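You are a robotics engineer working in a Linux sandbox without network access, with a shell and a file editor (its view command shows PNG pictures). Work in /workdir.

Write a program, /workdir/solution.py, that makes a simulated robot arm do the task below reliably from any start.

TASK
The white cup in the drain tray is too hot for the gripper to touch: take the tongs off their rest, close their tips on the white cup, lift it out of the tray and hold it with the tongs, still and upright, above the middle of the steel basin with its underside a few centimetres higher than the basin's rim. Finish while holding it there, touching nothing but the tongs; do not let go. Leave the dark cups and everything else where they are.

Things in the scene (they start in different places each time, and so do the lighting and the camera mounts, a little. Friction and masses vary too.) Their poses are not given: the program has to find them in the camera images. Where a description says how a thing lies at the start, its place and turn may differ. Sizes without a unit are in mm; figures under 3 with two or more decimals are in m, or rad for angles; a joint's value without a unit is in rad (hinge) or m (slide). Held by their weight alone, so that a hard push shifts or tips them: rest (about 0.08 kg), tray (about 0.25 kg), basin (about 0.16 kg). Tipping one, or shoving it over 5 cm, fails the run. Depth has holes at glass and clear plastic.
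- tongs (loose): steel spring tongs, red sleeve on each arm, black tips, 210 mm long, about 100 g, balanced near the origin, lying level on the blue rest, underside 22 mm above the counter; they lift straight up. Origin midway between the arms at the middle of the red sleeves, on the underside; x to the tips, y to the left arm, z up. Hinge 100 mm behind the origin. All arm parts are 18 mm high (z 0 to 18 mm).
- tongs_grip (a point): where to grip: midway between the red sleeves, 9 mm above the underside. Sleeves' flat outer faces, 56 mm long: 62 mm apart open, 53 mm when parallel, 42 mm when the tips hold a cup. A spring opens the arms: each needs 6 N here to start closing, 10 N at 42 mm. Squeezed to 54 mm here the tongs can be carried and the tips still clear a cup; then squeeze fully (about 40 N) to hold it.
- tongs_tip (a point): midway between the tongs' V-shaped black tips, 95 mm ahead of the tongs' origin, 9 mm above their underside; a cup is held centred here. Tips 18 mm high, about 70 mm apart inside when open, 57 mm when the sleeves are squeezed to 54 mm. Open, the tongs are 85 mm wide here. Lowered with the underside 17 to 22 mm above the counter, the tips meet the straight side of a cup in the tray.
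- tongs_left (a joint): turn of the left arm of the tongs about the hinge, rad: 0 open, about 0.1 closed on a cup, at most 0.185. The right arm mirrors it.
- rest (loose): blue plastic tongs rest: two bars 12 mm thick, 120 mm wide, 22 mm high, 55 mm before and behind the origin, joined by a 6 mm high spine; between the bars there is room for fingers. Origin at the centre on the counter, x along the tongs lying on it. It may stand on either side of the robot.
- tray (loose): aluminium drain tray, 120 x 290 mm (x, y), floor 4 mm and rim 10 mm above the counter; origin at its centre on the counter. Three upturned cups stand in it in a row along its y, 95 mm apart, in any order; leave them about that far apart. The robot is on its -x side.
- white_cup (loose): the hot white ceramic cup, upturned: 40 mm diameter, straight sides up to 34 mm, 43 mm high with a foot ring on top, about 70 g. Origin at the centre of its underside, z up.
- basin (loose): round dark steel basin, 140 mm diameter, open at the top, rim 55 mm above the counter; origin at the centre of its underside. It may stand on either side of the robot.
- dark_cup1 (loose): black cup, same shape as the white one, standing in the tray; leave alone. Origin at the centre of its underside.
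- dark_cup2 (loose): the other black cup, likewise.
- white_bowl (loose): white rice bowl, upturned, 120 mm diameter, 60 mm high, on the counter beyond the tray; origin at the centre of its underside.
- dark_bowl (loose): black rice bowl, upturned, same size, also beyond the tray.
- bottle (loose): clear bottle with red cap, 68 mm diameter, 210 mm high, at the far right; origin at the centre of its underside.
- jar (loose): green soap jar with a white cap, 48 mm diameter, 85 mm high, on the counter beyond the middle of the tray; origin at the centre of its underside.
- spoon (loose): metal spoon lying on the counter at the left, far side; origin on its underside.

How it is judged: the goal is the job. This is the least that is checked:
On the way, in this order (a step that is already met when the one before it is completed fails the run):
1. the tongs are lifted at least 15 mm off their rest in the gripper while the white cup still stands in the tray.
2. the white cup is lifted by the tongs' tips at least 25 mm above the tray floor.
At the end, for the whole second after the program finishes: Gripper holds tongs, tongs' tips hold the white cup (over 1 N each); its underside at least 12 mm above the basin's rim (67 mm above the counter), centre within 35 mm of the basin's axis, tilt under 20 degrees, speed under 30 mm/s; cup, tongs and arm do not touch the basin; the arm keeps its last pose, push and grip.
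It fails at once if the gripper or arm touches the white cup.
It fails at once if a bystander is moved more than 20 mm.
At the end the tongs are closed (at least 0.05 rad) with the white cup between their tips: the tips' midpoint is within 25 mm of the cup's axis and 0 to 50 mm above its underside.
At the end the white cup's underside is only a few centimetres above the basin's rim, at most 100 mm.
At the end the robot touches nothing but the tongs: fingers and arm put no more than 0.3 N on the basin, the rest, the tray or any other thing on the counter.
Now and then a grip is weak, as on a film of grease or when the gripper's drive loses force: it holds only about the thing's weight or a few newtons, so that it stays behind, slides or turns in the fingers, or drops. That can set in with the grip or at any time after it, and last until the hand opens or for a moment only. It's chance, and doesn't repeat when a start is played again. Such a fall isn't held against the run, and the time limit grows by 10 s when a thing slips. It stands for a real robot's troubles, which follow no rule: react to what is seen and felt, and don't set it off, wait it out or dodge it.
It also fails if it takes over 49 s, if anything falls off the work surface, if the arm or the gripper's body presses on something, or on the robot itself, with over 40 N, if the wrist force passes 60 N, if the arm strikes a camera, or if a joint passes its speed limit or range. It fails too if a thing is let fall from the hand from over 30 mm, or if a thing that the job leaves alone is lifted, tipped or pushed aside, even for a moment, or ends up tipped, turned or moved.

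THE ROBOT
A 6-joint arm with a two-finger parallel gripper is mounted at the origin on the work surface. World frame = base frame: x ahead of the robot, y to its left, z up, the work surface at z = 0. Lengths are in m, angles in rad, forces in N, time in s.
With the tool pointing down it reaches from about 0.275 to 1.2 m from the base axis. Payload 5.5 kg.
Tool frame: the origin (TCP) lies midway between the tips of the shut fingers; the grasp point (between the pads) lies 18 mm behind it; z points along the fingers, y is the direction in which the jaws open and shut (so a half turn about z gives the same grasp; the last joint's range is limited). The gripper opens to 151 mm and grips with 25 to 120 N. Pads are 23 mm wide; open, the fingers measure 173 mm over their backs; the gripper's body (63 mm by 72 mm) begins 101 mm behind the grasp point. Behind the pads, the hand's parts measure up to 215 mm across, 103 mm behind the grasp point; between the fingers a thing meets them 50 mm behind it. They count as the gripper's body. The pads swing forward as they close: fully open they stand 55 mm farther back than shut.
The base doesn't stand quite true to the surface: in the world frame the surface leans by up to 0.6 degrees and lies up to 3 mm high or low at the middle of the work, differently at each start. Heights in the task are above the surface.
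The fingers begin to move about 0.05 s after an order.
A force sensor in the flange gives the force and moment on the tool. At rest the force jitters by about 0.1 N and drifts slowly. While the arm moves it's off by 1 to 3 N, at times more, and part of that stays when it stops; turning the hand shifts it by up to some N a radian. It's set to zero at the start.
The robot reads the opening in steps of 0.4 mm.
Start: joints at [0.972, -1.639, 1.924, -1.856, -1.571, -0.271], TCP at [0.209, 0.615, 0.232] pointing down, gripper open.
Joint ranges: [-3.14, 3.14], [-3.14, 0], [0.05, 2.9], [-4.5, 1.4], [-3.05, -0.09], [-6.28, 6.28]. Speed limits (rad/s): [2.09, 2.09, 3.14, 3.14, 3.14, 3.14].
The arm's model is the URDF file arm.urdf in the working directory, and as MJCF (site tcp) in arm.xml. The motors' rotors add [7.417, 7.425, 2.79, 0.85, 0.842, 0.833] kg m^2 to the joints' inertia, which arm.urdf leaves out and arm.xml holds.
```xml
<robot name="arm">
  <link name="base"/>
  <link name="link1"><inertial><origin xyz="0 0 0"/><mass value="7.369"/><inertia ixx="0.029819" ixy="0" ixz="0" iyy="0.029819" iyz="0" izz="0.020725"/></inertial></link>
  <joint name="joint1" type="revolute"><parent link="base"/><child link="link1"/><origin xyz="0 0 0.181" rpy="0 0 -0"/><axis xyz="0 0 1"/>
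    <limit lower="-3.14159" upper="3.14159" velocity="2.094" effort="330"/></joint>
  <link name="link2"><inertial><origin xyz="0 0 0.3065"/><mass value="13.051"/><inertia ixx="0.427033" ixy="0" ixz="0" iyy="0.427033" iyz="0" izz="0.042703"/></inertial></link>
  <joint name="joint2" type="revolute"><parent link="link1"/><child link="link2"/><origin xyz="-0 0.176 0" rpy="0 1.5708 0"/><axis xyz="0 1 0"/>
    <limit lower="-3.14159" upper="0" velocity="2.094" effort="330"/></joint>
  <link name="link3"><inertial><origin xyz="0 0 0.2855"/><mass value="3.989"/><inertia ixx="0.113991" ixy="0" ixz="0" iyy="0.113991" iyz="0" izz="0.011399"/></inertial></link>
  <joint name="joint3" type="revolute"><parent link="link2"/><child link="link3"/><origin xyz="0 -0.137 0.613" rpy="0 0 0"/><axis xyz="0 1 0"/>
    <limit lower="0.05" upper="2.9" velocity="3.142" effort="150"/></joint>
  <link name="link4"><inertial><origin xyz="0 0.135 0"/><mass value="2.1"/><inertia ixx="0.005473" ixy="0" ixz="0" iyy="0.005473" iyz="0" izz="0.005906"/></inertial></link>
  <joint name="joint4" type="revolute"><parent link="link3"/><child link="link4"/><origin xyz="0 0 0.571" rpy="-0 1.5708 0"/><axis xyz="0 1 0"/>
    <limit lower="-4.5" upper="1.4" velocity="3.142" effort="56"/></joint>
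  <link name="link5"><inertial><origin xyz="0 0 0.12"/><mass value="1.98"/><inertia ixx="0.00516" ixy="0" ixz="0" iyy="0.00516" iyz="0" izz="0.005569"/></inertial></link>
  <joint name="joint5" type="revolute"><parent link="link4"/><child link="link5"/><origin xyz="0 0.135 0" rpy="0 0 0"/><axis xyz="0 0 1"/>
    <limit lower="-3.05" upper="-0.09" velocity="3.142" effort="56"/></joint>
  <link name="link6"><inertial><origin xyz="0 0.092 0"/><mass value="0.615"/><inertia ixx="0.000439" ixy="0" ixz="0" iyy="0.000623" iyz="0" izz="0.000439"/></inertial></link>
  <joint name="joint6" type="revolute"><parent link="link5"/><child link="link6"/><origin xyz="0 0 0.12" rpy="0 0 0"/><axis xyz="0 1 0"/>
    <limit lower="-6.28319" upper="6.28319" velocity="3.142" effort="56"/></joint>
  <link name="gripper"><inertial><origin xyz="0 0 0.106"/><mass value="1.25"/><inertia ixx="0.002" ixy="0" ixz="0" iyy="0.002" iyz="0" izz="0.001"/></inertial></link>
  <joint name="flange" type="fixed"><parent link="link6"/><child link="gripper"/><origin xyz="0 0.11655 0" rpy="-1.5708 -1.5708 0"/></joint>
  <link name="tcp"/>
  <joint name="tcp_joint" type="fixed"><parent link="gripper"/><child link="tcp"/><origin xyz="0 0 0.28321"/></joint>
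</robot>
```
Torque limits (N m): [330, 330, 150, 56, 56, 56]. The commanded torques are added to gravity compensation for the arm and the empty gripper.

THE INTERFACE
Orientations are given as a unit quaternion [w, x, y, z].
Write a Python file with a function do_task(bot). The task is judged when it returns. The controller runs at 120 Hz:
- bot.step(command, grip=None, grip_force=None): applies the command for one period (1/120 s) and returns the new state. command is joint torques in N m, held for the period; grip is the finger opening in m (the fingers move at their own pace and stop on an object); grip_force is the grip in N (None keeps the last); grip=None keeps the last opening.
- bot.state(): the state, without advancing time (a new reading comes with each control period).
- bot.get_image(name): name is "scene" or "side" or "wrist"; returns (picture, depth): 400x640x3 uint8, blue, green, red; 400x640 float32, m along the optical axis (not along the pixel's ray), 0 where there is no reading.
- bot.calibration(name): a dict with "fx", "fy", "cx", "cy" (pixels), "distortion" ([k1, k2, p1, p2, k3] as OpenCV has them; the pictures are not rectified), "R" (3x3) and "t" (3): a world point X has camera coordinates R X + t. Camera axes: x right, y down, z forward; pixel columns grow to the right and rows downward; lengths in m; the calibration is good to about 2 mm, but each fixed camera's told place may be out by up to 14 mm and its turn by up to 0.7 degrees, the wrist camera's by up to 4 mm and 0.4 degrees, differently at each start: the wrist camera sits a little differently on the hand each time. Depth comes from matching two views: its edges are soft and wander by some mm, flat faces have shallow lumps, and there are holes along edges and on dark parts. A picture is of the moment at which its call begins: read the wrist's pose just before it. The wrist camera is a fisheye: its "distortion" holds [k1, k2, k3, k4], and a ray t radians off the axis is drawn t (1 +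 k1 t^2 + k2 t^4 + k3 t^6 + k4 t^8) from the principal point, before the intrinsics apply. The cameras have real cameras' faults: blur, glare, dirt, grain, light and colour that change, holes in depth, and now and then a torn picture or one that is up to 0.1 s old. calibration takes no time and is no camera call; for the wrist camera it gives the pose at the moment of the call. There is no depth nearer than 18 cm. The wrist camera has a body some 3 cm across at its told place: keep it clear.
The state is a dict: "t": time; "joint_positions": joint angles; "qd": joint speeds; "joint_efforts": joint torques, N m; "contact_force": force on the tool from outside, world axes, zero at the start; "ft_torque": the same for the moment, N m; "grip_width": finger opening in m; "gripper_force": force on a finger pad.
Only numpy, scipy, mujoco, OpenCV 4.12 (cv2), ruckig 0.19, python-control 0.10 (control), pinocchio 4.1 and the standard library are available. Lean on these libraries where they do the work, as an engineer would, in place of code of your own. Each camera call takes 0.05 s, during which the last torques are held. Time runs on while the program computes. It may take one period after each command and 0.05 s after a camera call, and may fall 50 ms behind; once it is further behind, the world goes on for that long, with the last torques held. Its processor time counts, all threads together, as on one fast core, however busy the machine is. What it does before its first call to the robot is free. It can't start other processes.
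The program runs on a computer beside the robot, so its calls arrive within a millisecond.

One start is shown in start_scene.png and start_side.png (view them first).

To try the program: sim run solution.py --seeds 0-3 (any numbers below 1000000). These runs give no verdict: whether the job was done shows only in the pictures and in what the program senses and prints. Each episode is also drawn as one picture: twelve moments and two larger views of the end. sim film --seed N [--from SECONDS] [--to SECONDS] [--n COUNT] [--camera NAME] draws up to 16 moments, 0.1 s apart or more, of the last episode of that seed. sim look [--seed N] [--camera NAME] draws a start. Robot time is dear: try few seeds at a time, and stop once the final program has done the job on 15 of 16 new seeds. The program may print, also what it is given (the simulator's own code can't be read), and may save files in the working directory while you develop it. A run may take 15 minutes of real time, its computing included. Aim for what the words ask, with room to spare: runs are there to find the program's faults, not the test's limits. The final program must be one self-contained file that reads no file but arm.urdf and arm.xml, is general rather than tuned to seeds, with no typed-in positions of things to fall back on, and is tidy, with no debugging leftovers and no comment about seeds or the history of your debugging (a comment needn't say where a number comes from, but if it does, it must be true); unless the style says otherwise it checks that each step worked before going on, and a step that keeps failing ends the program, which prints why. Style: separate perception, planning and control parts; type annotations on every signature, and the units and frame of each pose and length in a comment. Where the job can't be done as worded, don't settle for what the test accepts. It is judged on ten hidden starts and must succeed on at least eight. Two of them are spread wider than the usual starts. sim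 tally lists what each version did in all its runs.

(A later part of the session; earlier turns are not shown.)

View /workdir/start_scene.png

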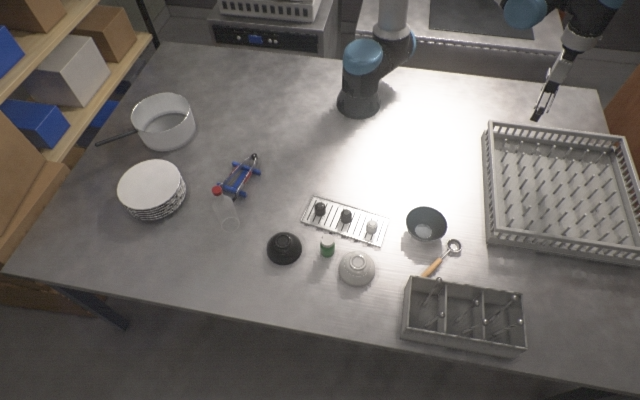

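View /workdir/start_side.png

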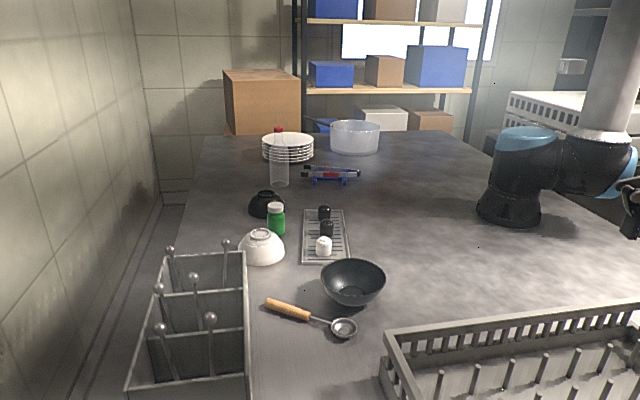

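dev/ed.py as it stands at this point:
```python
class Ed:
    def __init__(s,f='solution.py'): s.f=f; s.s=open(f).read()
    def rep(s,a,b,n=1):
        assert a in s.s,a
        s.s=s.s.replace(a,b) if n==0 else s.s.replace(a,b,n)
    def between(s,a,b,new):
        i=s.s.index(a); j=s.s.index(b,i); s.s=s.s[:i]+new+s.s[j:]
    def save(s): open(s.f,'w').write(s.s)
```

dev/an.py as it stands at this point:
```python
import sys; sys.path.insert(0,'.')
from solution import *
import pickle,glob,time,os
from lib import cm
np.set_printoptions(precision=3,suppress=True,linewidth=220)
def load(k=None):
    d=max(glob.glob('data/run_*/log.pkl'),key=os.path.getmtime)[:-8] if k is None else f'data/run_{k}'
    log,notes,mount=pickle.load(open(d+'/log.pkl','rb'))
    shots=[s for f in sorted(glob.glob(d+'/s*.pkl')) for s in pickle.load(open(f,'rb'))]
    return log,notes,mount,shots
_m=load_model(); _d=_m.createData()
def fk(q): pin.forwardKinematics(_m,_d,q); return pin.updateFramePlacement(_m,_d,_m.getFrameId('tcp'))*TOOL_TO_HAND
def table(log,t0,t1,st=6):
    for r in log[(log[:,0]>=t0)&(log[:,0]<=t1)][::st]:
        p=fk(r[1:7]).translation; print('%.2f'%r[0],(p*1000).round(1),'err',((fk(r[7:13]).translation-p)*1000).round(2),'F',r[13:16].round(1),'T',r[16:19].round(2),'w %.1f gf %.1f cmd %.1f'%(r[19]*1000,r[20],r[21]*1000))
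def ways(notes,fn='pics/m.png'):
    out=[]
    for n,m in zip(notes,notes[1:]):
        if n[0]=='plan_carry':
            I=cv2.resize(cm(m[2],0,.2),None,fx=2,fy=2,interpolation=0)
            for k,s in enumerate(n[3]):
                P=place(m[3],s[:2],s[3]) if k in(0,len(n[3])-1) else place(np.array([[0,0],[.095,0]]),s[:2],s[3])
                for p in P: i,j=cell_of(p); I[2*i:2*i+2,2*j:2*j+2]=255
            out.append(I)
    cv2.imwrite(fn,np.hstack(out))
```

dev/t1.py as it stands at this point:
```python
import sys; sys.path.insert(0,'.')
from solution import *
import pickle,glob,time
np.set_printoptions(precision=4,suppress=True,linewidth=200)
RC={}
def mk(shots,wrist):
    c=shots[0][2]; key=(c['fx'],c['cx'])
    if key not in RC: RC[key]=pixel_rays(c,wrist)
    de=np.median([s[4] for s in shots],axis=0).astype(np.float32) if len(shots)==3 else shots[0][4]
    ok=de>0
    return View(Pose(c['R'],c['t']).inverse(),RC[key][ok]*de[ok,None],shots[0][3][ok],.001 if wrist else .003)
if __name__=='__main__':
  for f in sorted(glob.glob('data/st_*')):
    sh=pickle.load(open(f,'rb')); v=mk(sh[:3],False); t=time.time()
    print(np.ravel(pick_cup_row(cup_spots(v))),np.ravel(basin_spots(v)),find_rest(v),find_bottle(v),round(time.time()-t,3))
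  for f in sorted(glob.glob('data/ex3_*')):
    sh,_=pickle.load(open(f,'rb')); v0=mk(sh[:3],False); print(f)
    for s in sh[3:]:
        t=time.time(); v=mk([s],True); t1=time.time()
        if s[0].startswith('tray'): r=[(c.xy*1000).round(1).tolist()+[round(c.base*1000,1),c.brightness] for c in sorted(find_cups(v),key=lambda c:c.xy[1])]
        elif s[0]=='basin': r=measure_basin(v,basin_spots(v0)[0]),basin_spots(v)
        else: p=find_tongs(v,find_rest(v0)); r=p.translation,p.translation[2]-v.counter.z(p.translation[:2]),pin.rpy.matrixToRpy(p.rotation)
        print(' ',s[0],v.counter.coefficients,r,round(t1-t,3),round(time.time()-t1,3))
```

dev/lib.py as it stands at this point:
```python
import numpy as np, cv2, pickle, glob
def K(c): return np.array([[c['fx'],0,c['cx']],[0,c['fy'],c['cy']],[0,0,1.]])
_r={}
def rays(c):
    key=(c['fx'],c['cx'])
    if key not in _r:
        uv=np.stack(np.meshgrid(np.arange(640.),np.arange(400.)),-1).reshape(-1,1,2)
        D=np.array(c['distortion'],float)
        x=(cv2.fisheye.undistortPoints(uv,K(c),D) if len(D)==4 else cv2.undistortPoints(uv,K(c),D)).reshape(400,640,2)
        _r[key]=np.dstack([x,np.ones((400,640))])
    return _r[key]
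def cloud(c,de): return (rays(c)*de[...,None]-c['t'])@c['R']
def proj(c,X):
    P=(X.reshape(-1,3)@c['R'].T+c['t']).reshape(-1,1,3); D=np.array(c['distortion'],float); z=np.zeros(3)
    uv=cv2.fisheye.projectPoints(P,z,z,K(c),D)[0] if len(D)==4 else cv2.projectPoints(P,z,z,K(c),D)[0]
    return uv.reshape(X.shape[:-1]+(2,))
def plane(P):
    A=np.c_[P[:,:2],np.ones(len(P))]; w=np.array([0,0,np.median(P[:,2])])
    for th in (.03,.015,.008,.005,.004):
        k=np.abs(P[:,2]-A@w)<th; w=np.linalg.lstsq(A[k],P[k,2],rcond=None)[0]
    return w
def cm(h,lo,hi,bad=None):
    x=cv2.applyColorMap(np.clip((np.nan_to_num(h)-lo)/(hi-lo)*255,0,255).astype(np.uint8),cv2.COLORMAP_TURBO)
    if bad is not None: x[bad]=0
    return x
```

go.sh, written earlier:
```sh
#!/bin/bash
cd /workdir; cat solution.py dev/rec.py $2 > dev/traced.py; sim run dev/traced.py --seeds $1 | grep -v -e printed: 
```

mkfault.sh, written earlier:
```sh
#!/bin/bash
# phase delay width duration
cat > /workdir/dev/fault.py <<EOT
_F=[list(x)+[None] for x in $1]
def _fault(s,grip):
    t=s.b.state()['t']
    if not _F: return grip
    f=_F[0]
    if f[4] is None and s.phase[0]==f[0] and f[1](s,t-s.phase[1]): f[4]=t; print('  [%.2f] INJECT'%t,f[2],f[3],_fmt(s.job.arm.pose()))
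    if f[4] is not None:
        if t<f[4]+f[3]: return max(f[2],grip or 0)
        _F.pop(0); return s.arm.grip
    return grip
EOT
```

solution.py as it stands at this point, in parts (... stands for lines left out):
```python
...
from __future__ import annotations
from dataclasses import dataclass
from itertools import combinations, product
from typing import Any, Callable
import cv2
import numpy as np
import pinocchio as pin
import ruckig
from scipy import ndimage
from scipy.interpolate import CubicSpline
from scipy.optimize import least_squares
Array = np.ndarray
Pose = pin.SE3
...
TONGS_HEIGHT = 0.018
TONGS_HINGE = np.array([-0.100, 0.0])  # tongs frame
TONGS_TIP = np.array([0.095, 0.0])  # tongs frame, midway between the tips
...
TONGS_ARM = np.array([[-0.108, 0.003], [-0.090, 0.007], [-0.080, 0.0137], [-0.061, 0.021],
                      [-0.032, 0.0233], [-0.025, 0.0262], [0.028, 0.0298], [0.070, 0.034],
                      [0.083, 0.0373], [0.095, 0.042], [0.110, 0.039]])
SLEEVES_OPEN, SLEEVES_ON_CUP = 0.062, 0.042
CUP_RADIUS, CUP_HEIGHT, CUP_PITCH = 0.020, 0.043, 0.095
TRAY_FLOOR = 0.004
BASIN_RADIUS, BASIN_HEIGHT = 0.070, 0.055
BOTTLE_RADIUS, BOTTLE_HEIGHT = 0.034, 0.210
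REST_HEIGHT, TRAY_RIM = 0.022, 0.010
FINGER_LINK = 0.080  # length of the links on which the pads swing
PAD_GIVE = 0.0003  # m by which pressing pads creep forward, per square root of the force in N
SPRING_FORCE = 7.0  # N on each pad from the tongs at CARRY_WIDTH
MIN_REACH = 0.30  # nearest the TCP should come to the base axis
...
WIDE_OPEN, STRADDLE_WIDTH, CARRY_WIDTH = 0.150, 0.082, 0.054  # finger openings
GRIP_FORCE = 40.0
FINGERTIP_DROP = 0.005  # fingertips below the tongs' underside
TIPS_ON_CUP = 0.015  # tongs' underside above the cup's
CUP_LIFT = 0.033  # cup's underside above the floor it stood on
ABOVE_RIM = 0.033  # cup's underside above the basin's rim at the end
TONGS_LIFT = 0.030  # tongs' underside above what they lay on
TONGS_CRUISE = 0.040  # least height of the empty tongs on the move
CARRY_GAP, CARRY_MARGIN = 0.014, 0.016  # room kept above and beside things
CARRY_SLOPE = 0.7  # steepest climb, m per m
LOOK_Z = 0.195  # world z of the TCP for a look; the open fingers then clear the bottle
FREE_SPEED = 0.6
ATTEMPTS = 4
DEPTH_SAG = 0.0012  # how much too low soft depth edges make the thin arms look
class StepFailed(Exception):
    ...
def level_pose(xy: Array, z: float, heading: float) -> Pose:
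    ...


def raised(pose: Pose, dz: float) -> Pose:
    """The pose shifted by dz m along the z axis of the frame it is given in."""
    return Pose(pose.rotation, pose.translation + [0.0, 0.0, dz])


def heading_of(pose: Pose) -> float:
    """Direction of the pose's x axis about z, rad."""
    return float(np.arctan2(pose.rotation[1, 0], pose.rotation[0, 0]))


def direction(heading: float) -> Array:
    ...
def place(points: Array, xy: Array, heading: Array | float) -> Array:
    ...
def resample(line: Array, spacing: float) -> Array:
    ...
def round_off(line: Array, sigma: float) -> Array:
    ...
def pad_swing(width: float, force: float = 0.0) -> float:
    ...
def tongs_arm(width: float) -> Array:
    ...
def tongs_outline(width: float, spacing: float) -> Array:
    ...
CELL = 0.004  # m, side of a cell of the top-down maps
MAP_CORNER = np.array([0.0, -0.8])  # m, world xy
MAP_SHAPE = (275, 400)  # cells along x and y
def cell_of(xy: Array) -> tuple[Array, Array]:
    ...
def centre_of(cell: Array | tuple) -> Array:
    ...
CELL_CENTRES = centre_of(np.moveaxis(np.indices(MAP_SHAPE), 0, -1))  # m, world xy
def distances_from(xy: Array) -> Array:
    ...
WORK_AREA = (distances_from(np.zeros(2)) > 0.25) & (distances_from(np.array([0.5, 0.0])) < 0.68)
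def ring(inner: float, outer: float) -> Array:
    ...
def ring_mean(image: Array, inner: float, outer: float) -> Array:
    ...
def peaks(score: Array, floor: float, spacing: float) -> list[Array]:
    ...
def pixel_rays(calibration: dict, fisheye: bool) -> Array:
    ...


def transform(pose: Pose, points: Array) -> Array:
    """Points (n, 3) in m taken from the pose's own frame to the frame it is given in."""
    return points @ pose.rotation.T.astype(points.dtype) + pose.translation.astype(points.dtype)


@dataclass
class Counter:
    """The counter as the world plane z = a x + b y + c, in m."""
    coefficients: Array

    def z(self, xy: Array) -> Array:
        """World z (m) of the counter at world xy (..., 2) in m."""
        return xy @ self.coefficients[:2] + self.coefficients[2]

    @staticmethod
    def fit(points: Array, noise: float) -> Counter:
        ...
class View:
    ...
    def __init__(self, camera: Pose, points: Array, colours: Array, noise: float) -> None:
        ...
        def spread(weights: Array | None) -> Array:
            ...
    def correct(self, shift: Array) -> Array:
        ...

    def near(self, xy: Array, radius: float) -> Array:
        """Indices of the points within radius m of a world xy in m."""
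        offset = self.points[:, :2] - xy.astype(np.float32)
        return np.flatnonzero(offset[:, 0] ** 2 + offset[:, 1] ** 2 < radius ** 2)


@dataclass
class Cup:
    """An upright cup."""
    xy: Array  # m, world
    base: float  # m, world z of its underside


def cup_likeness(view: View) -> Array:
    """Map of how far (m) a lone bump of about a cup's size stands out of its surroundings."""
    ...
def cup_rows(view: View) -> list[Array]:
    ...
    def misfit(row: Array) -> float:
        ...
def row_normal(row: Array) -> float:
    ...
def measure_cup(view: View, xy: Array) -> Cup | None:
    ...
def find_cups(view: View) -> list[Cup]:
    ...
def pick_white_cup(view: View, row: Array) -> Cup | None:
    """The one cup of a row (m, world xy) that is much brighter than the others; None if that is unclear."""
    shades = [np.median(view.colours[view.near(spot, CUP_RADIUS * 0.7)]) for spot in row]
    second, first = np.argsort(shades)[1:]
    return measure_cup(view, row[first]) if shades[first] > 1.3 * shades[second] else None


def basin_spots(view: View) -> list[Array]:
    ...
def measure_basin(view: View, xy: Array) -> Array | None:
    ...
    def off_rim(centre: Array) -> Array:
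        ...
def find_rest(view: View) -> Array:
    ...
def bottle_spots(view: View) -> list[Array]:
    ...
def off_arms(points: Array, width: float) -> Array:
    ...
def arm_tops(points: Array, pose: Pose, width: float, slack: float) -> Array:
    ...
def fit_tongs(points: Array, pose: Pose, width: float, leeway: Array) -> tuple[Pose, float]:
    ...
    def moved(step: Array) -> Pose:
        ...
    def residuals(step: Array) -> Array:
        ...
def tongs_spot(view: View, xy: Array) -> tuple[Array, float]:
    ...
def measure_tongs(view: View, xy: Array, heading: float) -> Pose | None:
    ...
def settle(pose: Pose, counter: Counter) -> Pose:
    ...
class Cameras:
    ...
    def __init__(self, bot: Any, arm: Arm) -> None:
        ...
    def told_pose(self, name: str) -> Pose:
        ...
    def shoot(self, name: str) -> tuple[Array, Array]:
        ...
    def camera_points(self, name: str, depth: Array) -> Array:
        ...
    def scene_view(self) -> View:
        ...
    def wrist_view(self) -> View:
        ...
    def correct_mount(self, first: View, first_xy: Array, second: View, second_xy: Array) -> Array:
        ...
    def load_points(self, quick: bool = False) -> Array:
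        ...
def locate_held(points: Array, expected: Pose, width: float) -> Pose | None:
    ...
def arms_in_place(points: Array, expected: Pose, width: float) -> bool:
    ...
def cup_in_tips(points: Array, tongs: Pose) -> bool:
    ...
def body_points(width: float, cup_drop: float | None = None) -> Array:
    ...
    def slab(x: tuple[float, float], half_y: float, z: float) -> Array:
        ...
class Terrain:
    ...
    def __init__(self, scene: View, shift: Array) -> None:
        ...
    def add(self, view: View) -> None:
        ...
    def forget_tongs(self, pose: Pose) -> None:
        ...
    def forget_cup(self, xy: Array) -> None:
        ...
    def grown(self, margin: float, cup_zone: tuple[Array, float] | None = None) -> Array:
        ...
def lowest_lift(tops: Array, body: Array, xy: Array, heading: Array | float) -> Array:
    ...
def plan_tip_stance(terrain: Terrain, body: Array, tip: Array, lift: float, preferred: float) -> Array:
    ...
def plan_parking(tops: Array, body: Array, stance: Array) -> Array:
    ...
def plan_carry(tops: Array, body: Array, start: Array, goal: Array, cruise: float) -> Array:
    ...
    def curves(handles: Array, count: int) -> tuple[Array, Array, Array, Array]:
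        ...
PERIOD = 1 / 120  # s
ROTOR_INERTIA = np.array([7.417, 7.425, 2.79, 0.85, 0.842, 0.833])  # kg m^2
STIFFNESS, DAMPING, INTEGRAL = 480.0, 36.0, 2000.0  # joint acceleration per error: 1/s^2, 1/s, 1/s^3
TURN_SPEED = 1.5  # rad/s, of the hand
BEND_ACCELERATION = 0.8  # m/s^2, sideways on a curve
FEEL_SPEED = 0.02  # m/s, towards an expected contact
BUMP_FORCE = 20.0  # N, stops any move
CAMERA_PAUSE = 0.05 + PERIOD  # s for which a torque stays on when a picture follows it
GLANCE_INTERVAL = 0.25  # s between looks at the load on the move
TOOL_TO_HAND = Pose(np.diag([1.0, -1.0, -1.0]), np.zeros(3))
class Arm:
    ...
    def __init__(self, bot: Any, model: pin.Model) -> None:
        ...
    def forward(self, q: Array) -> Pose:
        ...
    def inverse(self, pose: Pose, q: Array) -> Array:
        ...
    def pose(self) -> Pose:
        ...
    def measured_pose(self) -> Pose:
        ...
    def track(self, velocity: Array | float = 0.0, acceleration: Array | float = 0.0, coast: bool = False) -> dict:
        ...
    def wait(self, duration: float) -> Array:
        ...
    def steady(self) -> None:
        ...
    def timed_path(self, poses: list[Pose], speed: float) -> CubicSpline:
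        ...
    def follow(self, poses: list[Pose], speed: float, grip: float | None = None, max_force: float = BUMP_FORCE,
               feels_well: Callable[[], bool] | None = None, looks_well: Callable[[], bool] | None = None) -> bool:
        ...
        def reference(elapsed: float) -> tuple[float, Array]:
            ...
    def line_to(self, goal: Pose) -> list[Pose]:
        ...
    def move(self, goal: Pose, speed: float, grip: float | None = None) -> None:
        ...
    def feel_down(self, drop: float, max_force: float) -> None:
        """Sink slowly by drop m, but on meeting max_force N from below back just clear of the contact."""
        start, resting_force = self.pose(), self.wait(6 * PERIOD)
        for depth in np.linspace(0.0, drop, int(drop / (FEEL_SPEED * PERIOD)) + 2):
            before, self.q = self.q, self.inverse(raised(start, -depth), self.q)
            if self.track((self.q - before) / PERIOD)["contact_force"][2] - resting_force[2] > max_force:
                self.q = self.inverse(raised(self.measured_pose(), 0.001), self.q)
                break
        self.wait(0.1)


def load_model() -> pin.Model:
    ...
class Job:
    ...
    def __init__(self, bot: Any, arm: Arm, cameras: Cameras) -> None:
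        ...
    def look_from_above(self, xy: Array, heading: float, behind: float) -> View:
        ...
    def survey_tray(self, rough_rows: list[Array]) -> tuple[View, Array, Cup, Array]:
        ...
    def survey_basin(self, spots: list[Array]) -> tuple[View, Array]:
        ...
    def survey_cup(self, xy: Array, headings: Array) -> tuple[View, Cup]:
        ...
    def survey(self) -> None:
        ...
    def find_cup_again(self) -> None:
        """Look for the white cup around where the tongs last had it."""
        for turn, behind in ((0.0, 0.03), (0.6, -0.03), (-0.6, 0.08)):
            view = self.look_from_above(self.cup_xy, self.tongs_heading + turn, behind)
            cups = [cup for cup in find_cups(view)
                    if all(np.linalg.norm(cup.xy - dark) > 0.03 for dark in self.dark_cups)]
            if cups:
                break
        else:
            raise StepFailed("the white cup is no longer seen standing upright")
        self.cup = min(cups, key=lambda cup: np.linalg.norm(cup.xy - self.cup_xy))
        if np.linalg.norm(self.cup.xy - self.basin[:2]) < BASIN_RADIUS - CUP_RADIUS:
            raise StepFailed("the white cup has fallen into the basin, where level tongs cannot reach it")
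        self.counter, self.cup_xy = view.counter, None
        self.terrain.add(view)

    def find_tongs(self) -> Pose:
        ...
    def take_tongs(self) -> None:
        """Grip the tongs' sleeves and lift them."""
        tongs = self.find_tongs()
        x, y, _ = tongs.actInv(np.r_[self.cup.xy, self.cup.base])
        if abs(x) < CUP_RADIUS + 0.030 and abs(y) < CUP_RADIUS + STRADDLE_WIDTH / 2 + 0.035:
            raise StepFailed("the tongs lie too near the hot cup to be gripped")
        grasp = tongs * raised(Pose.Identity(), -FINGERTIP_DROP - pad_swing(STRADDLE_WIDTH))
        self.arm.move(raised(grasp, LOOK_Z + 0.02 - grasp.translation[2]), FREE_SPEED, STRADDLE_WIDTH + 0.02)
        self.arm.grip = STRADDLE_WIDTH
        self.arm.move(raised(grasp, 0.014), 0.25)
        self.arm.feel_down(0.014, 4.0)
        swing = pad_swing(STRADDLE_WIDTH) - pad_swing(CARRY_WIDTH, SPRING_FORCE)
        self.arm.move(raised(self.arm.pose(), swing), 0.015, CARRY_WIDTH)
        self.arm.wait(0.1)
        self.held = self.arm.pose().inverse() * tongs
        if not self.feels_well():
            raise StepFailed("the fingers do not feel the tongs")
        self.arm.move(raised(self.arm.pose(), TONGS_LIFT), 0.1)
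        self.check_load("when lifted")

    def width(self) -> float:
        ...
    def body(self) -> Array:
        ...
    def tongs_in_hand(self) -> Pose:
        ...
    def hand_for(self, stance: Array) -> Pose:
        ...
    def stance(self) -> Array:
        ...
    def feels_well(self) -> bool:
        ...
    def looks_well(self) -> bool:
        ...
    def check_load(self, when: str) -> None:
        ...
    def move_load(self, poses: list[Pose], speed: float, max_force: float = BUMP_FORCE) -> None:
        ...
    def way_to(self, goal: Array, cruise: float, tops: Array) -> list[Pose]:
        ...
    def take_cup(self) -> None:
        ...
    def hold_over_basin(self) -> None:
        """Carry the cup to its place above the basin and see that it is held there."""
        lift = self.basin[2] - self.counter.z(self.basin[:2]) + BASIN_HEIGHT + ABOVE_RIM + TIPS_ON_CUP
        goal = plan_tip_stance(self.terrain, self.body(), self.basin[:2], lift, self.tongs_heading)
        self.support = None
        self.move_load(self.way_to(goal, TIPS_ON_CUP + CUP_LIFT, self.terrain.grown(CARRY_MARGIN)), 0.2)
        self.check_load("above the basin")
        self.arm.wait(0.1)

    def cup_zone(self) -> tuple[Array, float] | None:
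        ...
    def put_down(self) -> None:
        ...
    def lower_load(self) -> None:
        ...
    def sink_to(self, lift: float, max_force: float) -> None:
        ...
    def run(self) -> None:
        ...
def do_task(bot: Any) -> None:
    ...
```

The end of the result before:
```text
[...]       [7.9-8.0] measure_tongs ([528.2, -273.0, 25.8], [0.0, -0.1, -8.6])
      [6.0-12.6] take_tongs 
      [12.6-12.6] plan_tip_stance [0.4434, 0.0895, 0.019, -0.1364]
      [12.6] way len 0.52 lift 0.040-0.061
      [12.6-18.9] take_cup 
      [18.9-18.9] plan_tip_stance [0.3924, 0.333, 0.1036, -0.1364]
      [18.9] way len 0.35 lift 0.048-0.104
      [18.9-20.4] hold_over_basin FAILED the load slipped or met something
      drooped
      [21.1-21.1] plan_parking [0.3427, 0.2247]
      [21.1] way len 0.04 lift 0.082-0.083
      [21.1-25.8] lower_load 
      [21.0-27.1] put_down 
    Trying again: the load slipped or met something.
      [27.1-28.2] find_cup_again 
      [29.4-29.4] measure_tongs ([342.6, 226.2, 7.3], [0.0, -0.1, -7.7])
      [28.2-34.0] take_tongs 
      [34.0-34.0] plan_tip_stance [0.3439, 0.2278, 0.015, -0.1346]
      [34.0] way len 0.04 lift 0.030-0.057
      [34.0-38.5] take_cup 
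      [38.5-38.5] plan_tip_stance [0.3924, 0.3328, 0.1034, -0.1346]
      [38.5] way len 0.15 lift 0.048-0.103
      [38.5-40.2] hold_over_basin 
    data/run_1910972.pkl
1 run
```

```bash
cd /workdir; python3 - <<'EOF'
import sys; sys.path.insert(0,'dev')
from ed import Ed
e=Ed()
e.rep('''def heading_of(''','''def backed(pose: Pose, dz: float) -> Pose:
    """The pose shifted by dz m along its own z axis."""
    return pose * Pose(np.eye(3), np.array([0.0, 0.0, dz]))


def heading_of(''')
e.between("        grasp = tongs * raised(Pose","        self.arm.wait(0.1)\n        self.held",'''        tilt = float(np.arccos(min(tongs.rotation[2, 2], 1.0)))
        if tilt > 0.6:
            raise StepFailed("the tongs lie too askew to be gripped")
        grasp = backed(tongs, -FINGERTIP_DROP - pad_swing(STRADDLE_WIDTH))
        above = backed(grasp, (LOOK_Z + 0.02 - grasp.translation[2]) / np.cos(tilt))
        last_bit = 0.014 + 0.05 * tilt  # m, in which a fingertip may meet the counter
        self.arm.move(above, FREE_SPEED, STRADDLE_WIDTH + 0.02)
        self.arm.grip = STRADDLE_WIDTH
        self.arm.move(backed(grasp, last_bit), 0.25)
        self.arm.feel_down(last_bit, 4.0)
        swing = pad_swing(STRADDLE_WIDTH) - pad_swing(CARRY_WIDTH, SPRING_FORCE)
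        self.arm.move(backed(self.arm.pose(), swing), 0.015, CARRY_WIDTH)
''')
e.rep('''        self.arm.move(raised(self.arm.pose(), TONGS_LIFT), 0.1)
''','''        lifted = raised(self.hand_for(self.stance()), TONGS_LIFT + TONGS_TIP[0] * tilt)
        if tilt > 0.03:  # get clear of what they lean on before levelling them
            self.arm.move(Pose(self.arm.pose().rotation, lifted.translation), 0.1)
        self.arm.move(lifted, 0.1)
''')
e.rep('"""Sink slowly by drop m, but','"""Sink slowly by drop m along the fingers, but')
e.rep("self.inverse(raised(start, -depth), self.q)","self.inverse(backed(start, -depth), self.q)")
e.rep('''    shades = [np.median(view.colours[view.near(spot, CUP_RADIUS * 0.7)]) for spot in row]
''','''    shades = [view.shade(spot, 0.7 * CUP_RADIUS) for spot in row]
''')
e.rep('''

@dataclass
class Cup:''','''
    def shade(self, xy: Array, radius: float) -> float:
        """Median grey level within radius m of a world xy in m."""
        near = self.near(xy, radius)
        return float(np.median(self.colours[near])) if len(near) else 0.0


@dataclass
class Cup:''')
e.rep('''            cups = [cup for cup in find_cups(view)
                    if all(np.linalg.norm(cup.xy - dark) > 0.03 for dark in self.dark_cups)]
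''','''            cups = [cup for cup in find_cups(view)
                    if all(np.linalg.norm(cup.xy - dark) > 0.03 for dark in self.dark_cups)
                    and view.shade(cup.xy, 0.7 * CUP_RADIUS) > 0.5 * view.shade(cup.xy, 0.15)]
''')
e.save()
EOF
python3 - <<'EOF'
import sys; sys.path.insert(0,'/workdir/dev')
import os; os.chdir('/workdir')
from an import *
from t1 import mk
for k in (1343684,1289682,1541131,1910972,1525057):
  log,notes,mount,shots=load(k)
  w=[s for s in shots if s[0]=='wrist' and s[1]['grip_width']>.14]
  for s in w[2::3]:
    v=mk([s],True); print(k,round(s[1]['t'],1),{round(v.shade(c.xy,.014)/v.shade(c.xy,.15),2) for c in find_cups(v)},end='; ')
  print()
EOF
F="grep -v -e survey -e drawn -e correct_m"
dev/mkfault.sh "[('take_cup',lambda s,t:t>.27,.068,.4)]"; dev/go.sh 18 dev/fault.py | $F
dev/mkfault.sh "[('hold_over_basin',lambda s,t:t>.55,.063,.7)]"; dev/go.sh 19 dev/fault.py | $F
```

```text
1343684 2.5 {0.29, 1.59, 0.54}; 1343684 4.0 {0.27, 1.66, 0.14}; 1343684 5.8 {0.4, 1.37}; 1343684 7.7 {0.69, 0.47}; 1343684 14.6 {0.54, 0.94, 0.32}; 1343684 28.5 {0.17}; 1343684 30.0 {0.29}; 1343684 31.8 {0.28}; 
1289682 2.7 {0.31, 0.48, 1.29}; 1289682 4.4 {1.02}; 1289682 6.3 {1.13}; 1289682 8.2 set(); 1289682 19.0 {0.44, 1.24, 0.41}; 1289682 20.2 {0.86, 1.28, 0.83}; 1289682 31.3 {0.45, 1.24, 0.43}; 1289682 32.4 {0.85, 1.27, 0.83}; 
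1541131 2.5 {0.46, 1.35, 0.45}; 1541131 4.2 set(); 1541131 5.9 {0.39, 1.65, 0.4}; 1541131 7.8 set(); 1541131 25.9 {0.24, 1.22}; 1541131 27.2 set(); 
1910972 2.5 {0.25, 1.12, 0.29}; 1910972 4.1 {0.21, 1.17}; 1910972 5.9 {0.29, 1.37}; 1910972 7.8 {0.38, 0.39, 0.66}; 1910972 28.1 {1.63}; 1910972 29.2 {1.69}; 
1525057 2.4 {0.42, 0.48, 1.49}; 1525057 4.2 {1.24}; 1525057 6.2 {1.56}; 1525057 8.3 {0.43, 0.46}; 1525057 16.8 set(); 1525057 18.0 set(); 
seed 18: ran (34.67 s, 0.28 s of it while the program computed)
  peaks (forces smoothed over 0.04 s; joint_speed as a share of its limit): {'wrist_N': 12.44, 'joint_speed': 0.7}
      [8.1-8.2] measure_tongs ([479.3, 378.7, 28.7], [0.0, -0.5, -10.9])
      [12.9] held exp ([0.0, 0.0, 8.9], [0.0, 0.0, 0.0]) seen ([-0.1, 0.5, 8.5], [0.0, -0.1, 0.3]) w 54.3 F 7.2
      [6.3-12.9] take_tongs 
      [12.9-12.9] plan_tip_stance [0.5696, 0.1343, 0.019, 0.1997]
      [12.9] way len 0.33 lift 0.040-0.061
      [13.19] INJECT 0.068 0.4 ([476.4, 362.5, 44.5], [-0.0, -0.0, -10.7])
      [12.9-13.5] take_cup FAILED the load slipped or met something
      [13.5-14.8] put_down 
    Trying again: the load slipped or met something.
      [15.8-15.9] measure_tongs ([467.1, 319.3, 22.0], [29.9, -3.4, -19.1])
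      [17.0-17.0] measure_tongs ([466.6, 319.5, 20.3], [26.3, -3.1, -18.7])
      [24.1] held exp ([-0.1, -0.4, -0.2], [0.0, 0.0, -0.0]) seen ([-0.2, 0.5, 0.3], [0.0, 1.2, 1.2]) w 54.3 F 7.7
      [14.8-24.1] take_tongs 
      [24.1-24.1] plan_tip_stance [0.5696, 0.1343, 0.019, 0.1997]
      [24.1] way len 0.30 lift 0.040-0.088
      [26.2] held exp ([-0.1, -0.4, -0.2], [0.0, 0.0, -0.0]) seen ([-0.2, 0.7, 0.5], [0.0, 1.4, 1.0]) w 54.3 F 7.7
      [27.5] held exp ([-0.1, -0.4, -0.2], [0.0, 0.0, -0.0]) seen ([-0.2, 0.4, 0.3], [0.0, 1.1, 1.2]) w 54.3 F 7.7
      [29.7] held exp ([-0.1, -0.4, -3.4], [0.0, 0.0, -0.0]) seen ([-2.8, 1.8, -5.0], [0.0, -1.8, 0.3]) w 40.3 F 40.9
      [24.1-29.7] take_cup 
      [29.7-29.7] plan_tip_stance [0.3707, -0.2699, 0.1027, 0.1997]
      [29.7] way len 0.55 lift 0.048-0.103
      [33.2] held exp ([-0.1, -0.4, -3.4], [0.0, 0.0, -0.0]) seen ([-2.6, 1.9, -5.6], [0.0, -2.6, 0.2]) w 40.3 F 40.9
      [29.7-33.3] hold_over_basin 
    data/run_1519086.pkl
1 run
seed 19: ran (29.96 s, 0.17 s of it while the program computed)
  peaks (forces smoothed over 0.04 s; joint_speed as a share of its limit): {'wrist_N': 14.21, 'joint_speed': 0.68}
      [8.1-8.1] measure_tongs ([496.9, 254.9, 22.1], [0.0, -0.5, -16.2])
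      [13.0] held exp ([0.0, 0.0, 8.9], [0.0, 0.0, 0.0]) seen ([-0.1, 0.2, 9.8], [0.0, -0.2, -0.0]) w 54.3 F 7.1
      [6.2-13.0] take_tongs 
      [13.0-13.0] plan_tip_stance [0.5103, -0.1859, 0.019, -0.1256]
      [13.0] way len 0.53 lift 0.040-0.061
      [15.7] held exp ([0.0, 0.0, 8.9], [0.0, 0.0, 0.0]) seen ([-0.1, -0.2, 9.4], [0.0, -0.5, 0.3]) w 54.3 F 7.1
      [17.1] held exp ([0.0, 0.0, 8.9], [0.0, 0.0, 0.0]) seen ([-0.1, -0.0, 9.7], [0.0, -0.2, 0.1]) w 54.3 F 7.1
      [19.3] held exp ([0.0, 0.0, 5.8], [0.0, 0.0, 0.0]) seen ([-0.2, 0.1, 7.0], [-0.0, -0.5, 0.2]) w 41.1 F 40.9
      [13.0-19.3] take_cup 
      [19.3-19.3] plan_tip_stance [0.2665, -0.2505, 0.1032, -0.1256]
      [19.3] way len 0.44 lift 0.048-0.103
      [19.82] INJECT 0.063 0.7 ([471.5, -139.9, 39.8], [-0.0, -0.0, -7.2])
      [19.3-20.1] hold_over_basin FAILED the load slipped or met something
      [20.2-20.2] plan_parking [0.39, -0.1204]
      [20.2] way len 0.09 lift 0.051-0.061
      [20.2-22.6] lower_load 
      [20.1-24.0] put_down 
    Trying again: the load slipped or met something.
      [24.0-28.6] find_cup_again FAILED the white cup is no longer seen standing upright
    Giving up: the white cup is no longer seen standing upright.
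    data/run_1545597.pkl
1 run
```

```bash
cd /workdir; sim film --seed 19 --from 19.7 --to 23.5 --n 16 --camera wrist; python3 - <<'EOF'
import sys; sys.path.insert(0,'/workdir/dev')
from an import *
from t1 import mk
log,notes,mount,shots=load(1545597); table(log,19.7,20.7,6)
out=[]
for k,i in ((1545597,-7),(1343684,-7)):
    log,notes,mount,shots=load(k); s=[s for s in shots if s[0]=='wrist'][i]; v=mk([s],True)
    from lib import cloud
    P=cloud(s[2],s[4]); h=P[...,2]-v.counter.z(P[...,:2])
    out.append(cv2.resize(np.hstack([(255*(s[3]/255)**.6).astype(np.uint8)[:260,160:480],cm(h,0,.07,s[4]==0)[:260,160:480]]),None,fx=2.2,fy=2.2))
cv2.imwrite('pics/m.png',np.vstack(out))
EOF
```

View /workdir/pics/m.png

View /workdir/pics/part_3_19.png

```text
picture: /workdir/pics/part_3_19.png
19.70 [ 487.  -157.3   39.9] err [ 1.07 -1.3   0.09] F [ 2.1 -1.4 -2.8] T [0.01 0.   0.01] w 41.1 gf 40.9 cmd 0.0
19.75 [ 480.5 -149.8   39.8] err [ 1.08 -1.27  0.04] F [ 1.3 -2.5 -1.2] T [0.06 0.05 0.02] w 41.1 gf 40.9 cmd 0.0
19.85 [ 467.1 -135.1   39.8] err [ 1.07 -1.15  0.02] F [ 1.5 -3.  -1.5] T [0.02 0.03 0.01] w 41.1 gf 40.9 cmd 0.0
19.90 [ 460.2 -128.    39.9] err [ 1.06 -1.12 -0.01] F [ 0.3 -0.6 -0.5] T [0.16 0.13 0.01] w 45.0 gf 11.5 cmd 0.0
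19.95 [ 454.7 -122.5   39.7] err [ 0.64 -0.68  0.02] F [-1.2  0.8 -1.3] T [0.48 0.46 0.05] w 52.8 gf 8.6 cmd 0.0
20.00 [ 452.6 -120.5   39.7] err [ 0.09 -0.13  0.03] F [-1.   0.1 -1.2] T [0.38 0.37 0.02] w 60.7 gf 6.4 cmd 0.0
20.05 [ 452.6 -120.4   39.7] err [-0.07  0.01 -0.03] F [ 1.1 -1.3 -0.9] T [ 0.03 -0.    0.01] w 62.8 gf 4.1 cmd 0.0
20.10 [ 452.5 -120.4   39.8] err [-0.05  0.   -0.06] F [ 0.7 -1.3 -1.9] T [0.   0.03 0.01] w 63.2 gf 3.5 cmd 0.0
20.15 [ 452.5 -120.4   39.8] err [-0.04 -0.   -0.08] F [ 1.1 -1.5 -1.1] T [0.   0.01 0.01] w 63.2 gf 3.5 cmd 0.0
20.20 [ 452.5 -120.4   39.8] err [-0.02  0.02 -0.07] F [ 1.2 -1.4 -1.6] T [-0.01  0.    0.01] w 63.2 gf 3.5 cmd 54.0
20.25 [ 452.4 -120.4   39.8] err [ 0.01  0.03 -0.07] F [ 1.4 -1.4 -1.8] T [-0.   -0.04  0.01] w 63.2 gf 3.5 cmd 54.0
20.30 [ 452.1 -120.4   40.3] err [ 0.1   0.   -0.13] F [ 1.4 -1.3 -1.9] T [-0.01 -0.11  0.02] w 63.2 gf 3.5 cmd 54.0
20.35 [ 451.3 -120.4   41.4] err [ 0.23 -0.02 -0.25] F [ 1.  -1.  -1.7] T [ 0.03 -0.08  0.01] w 63.2 gf 3.5 cmd 54.0
20.40 [ 449.7 -120.4   43.5] err [ 0.35  0.01 -0.38] F [ 2.4 -1.1 -1.1] T [-0.02 -0.17  0.01] w 63.2 gf 3.5 cmd 54.0
20.45 [ 446.9 -120.5   45.9] err [ 0.52  0.05 -0.42] F [ 2.5 -0.9 -1.1] T [-0.01 -0.22  0.01] w 63.2 gf 3.5 cmd 54.0
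20.50 [ 442.7 -120.5   47.8] err [ 0.71  0.06 -0.31] F [ 2.9 -1.1 -0.8] T [-0.04 -0.22  0.01] w 63.2 gf 3.5 cmd 54.0
20.55 [ 437.1 -120.5   48.8] err [ 0.88  0.05 -0.17] F [ 2.  -0.6 -1.7] T [-0.04 -0.15  0.01] w 63.2 gf 3.5 cmd 54.0
20.60 [ 430.6 -120.5   49.2] err [ 1.02  0.02 -0.09] F [ 0.5 -0.2 -1. ] T [ 0.02 -0.08  0.  ] w 59.3 gf 5.7 cmd 54.0
20.65 [ 423.4 -120.4   49.2] err [ 1.15 -0.03 -0.  ] F [ 0.2 -0.8 -1.3] T [-0.   -0.04  0.01] w 54.3 gf 7.1 cmd 54.0
20.70 [ 415.9 -120.4   49. ] err [ 1.19 -0.07  0.06] F [-0.1 -1.  -1.7] T [0.04 0.04 0.01] w 54.3 gf 7.1 cmd 54.0
```

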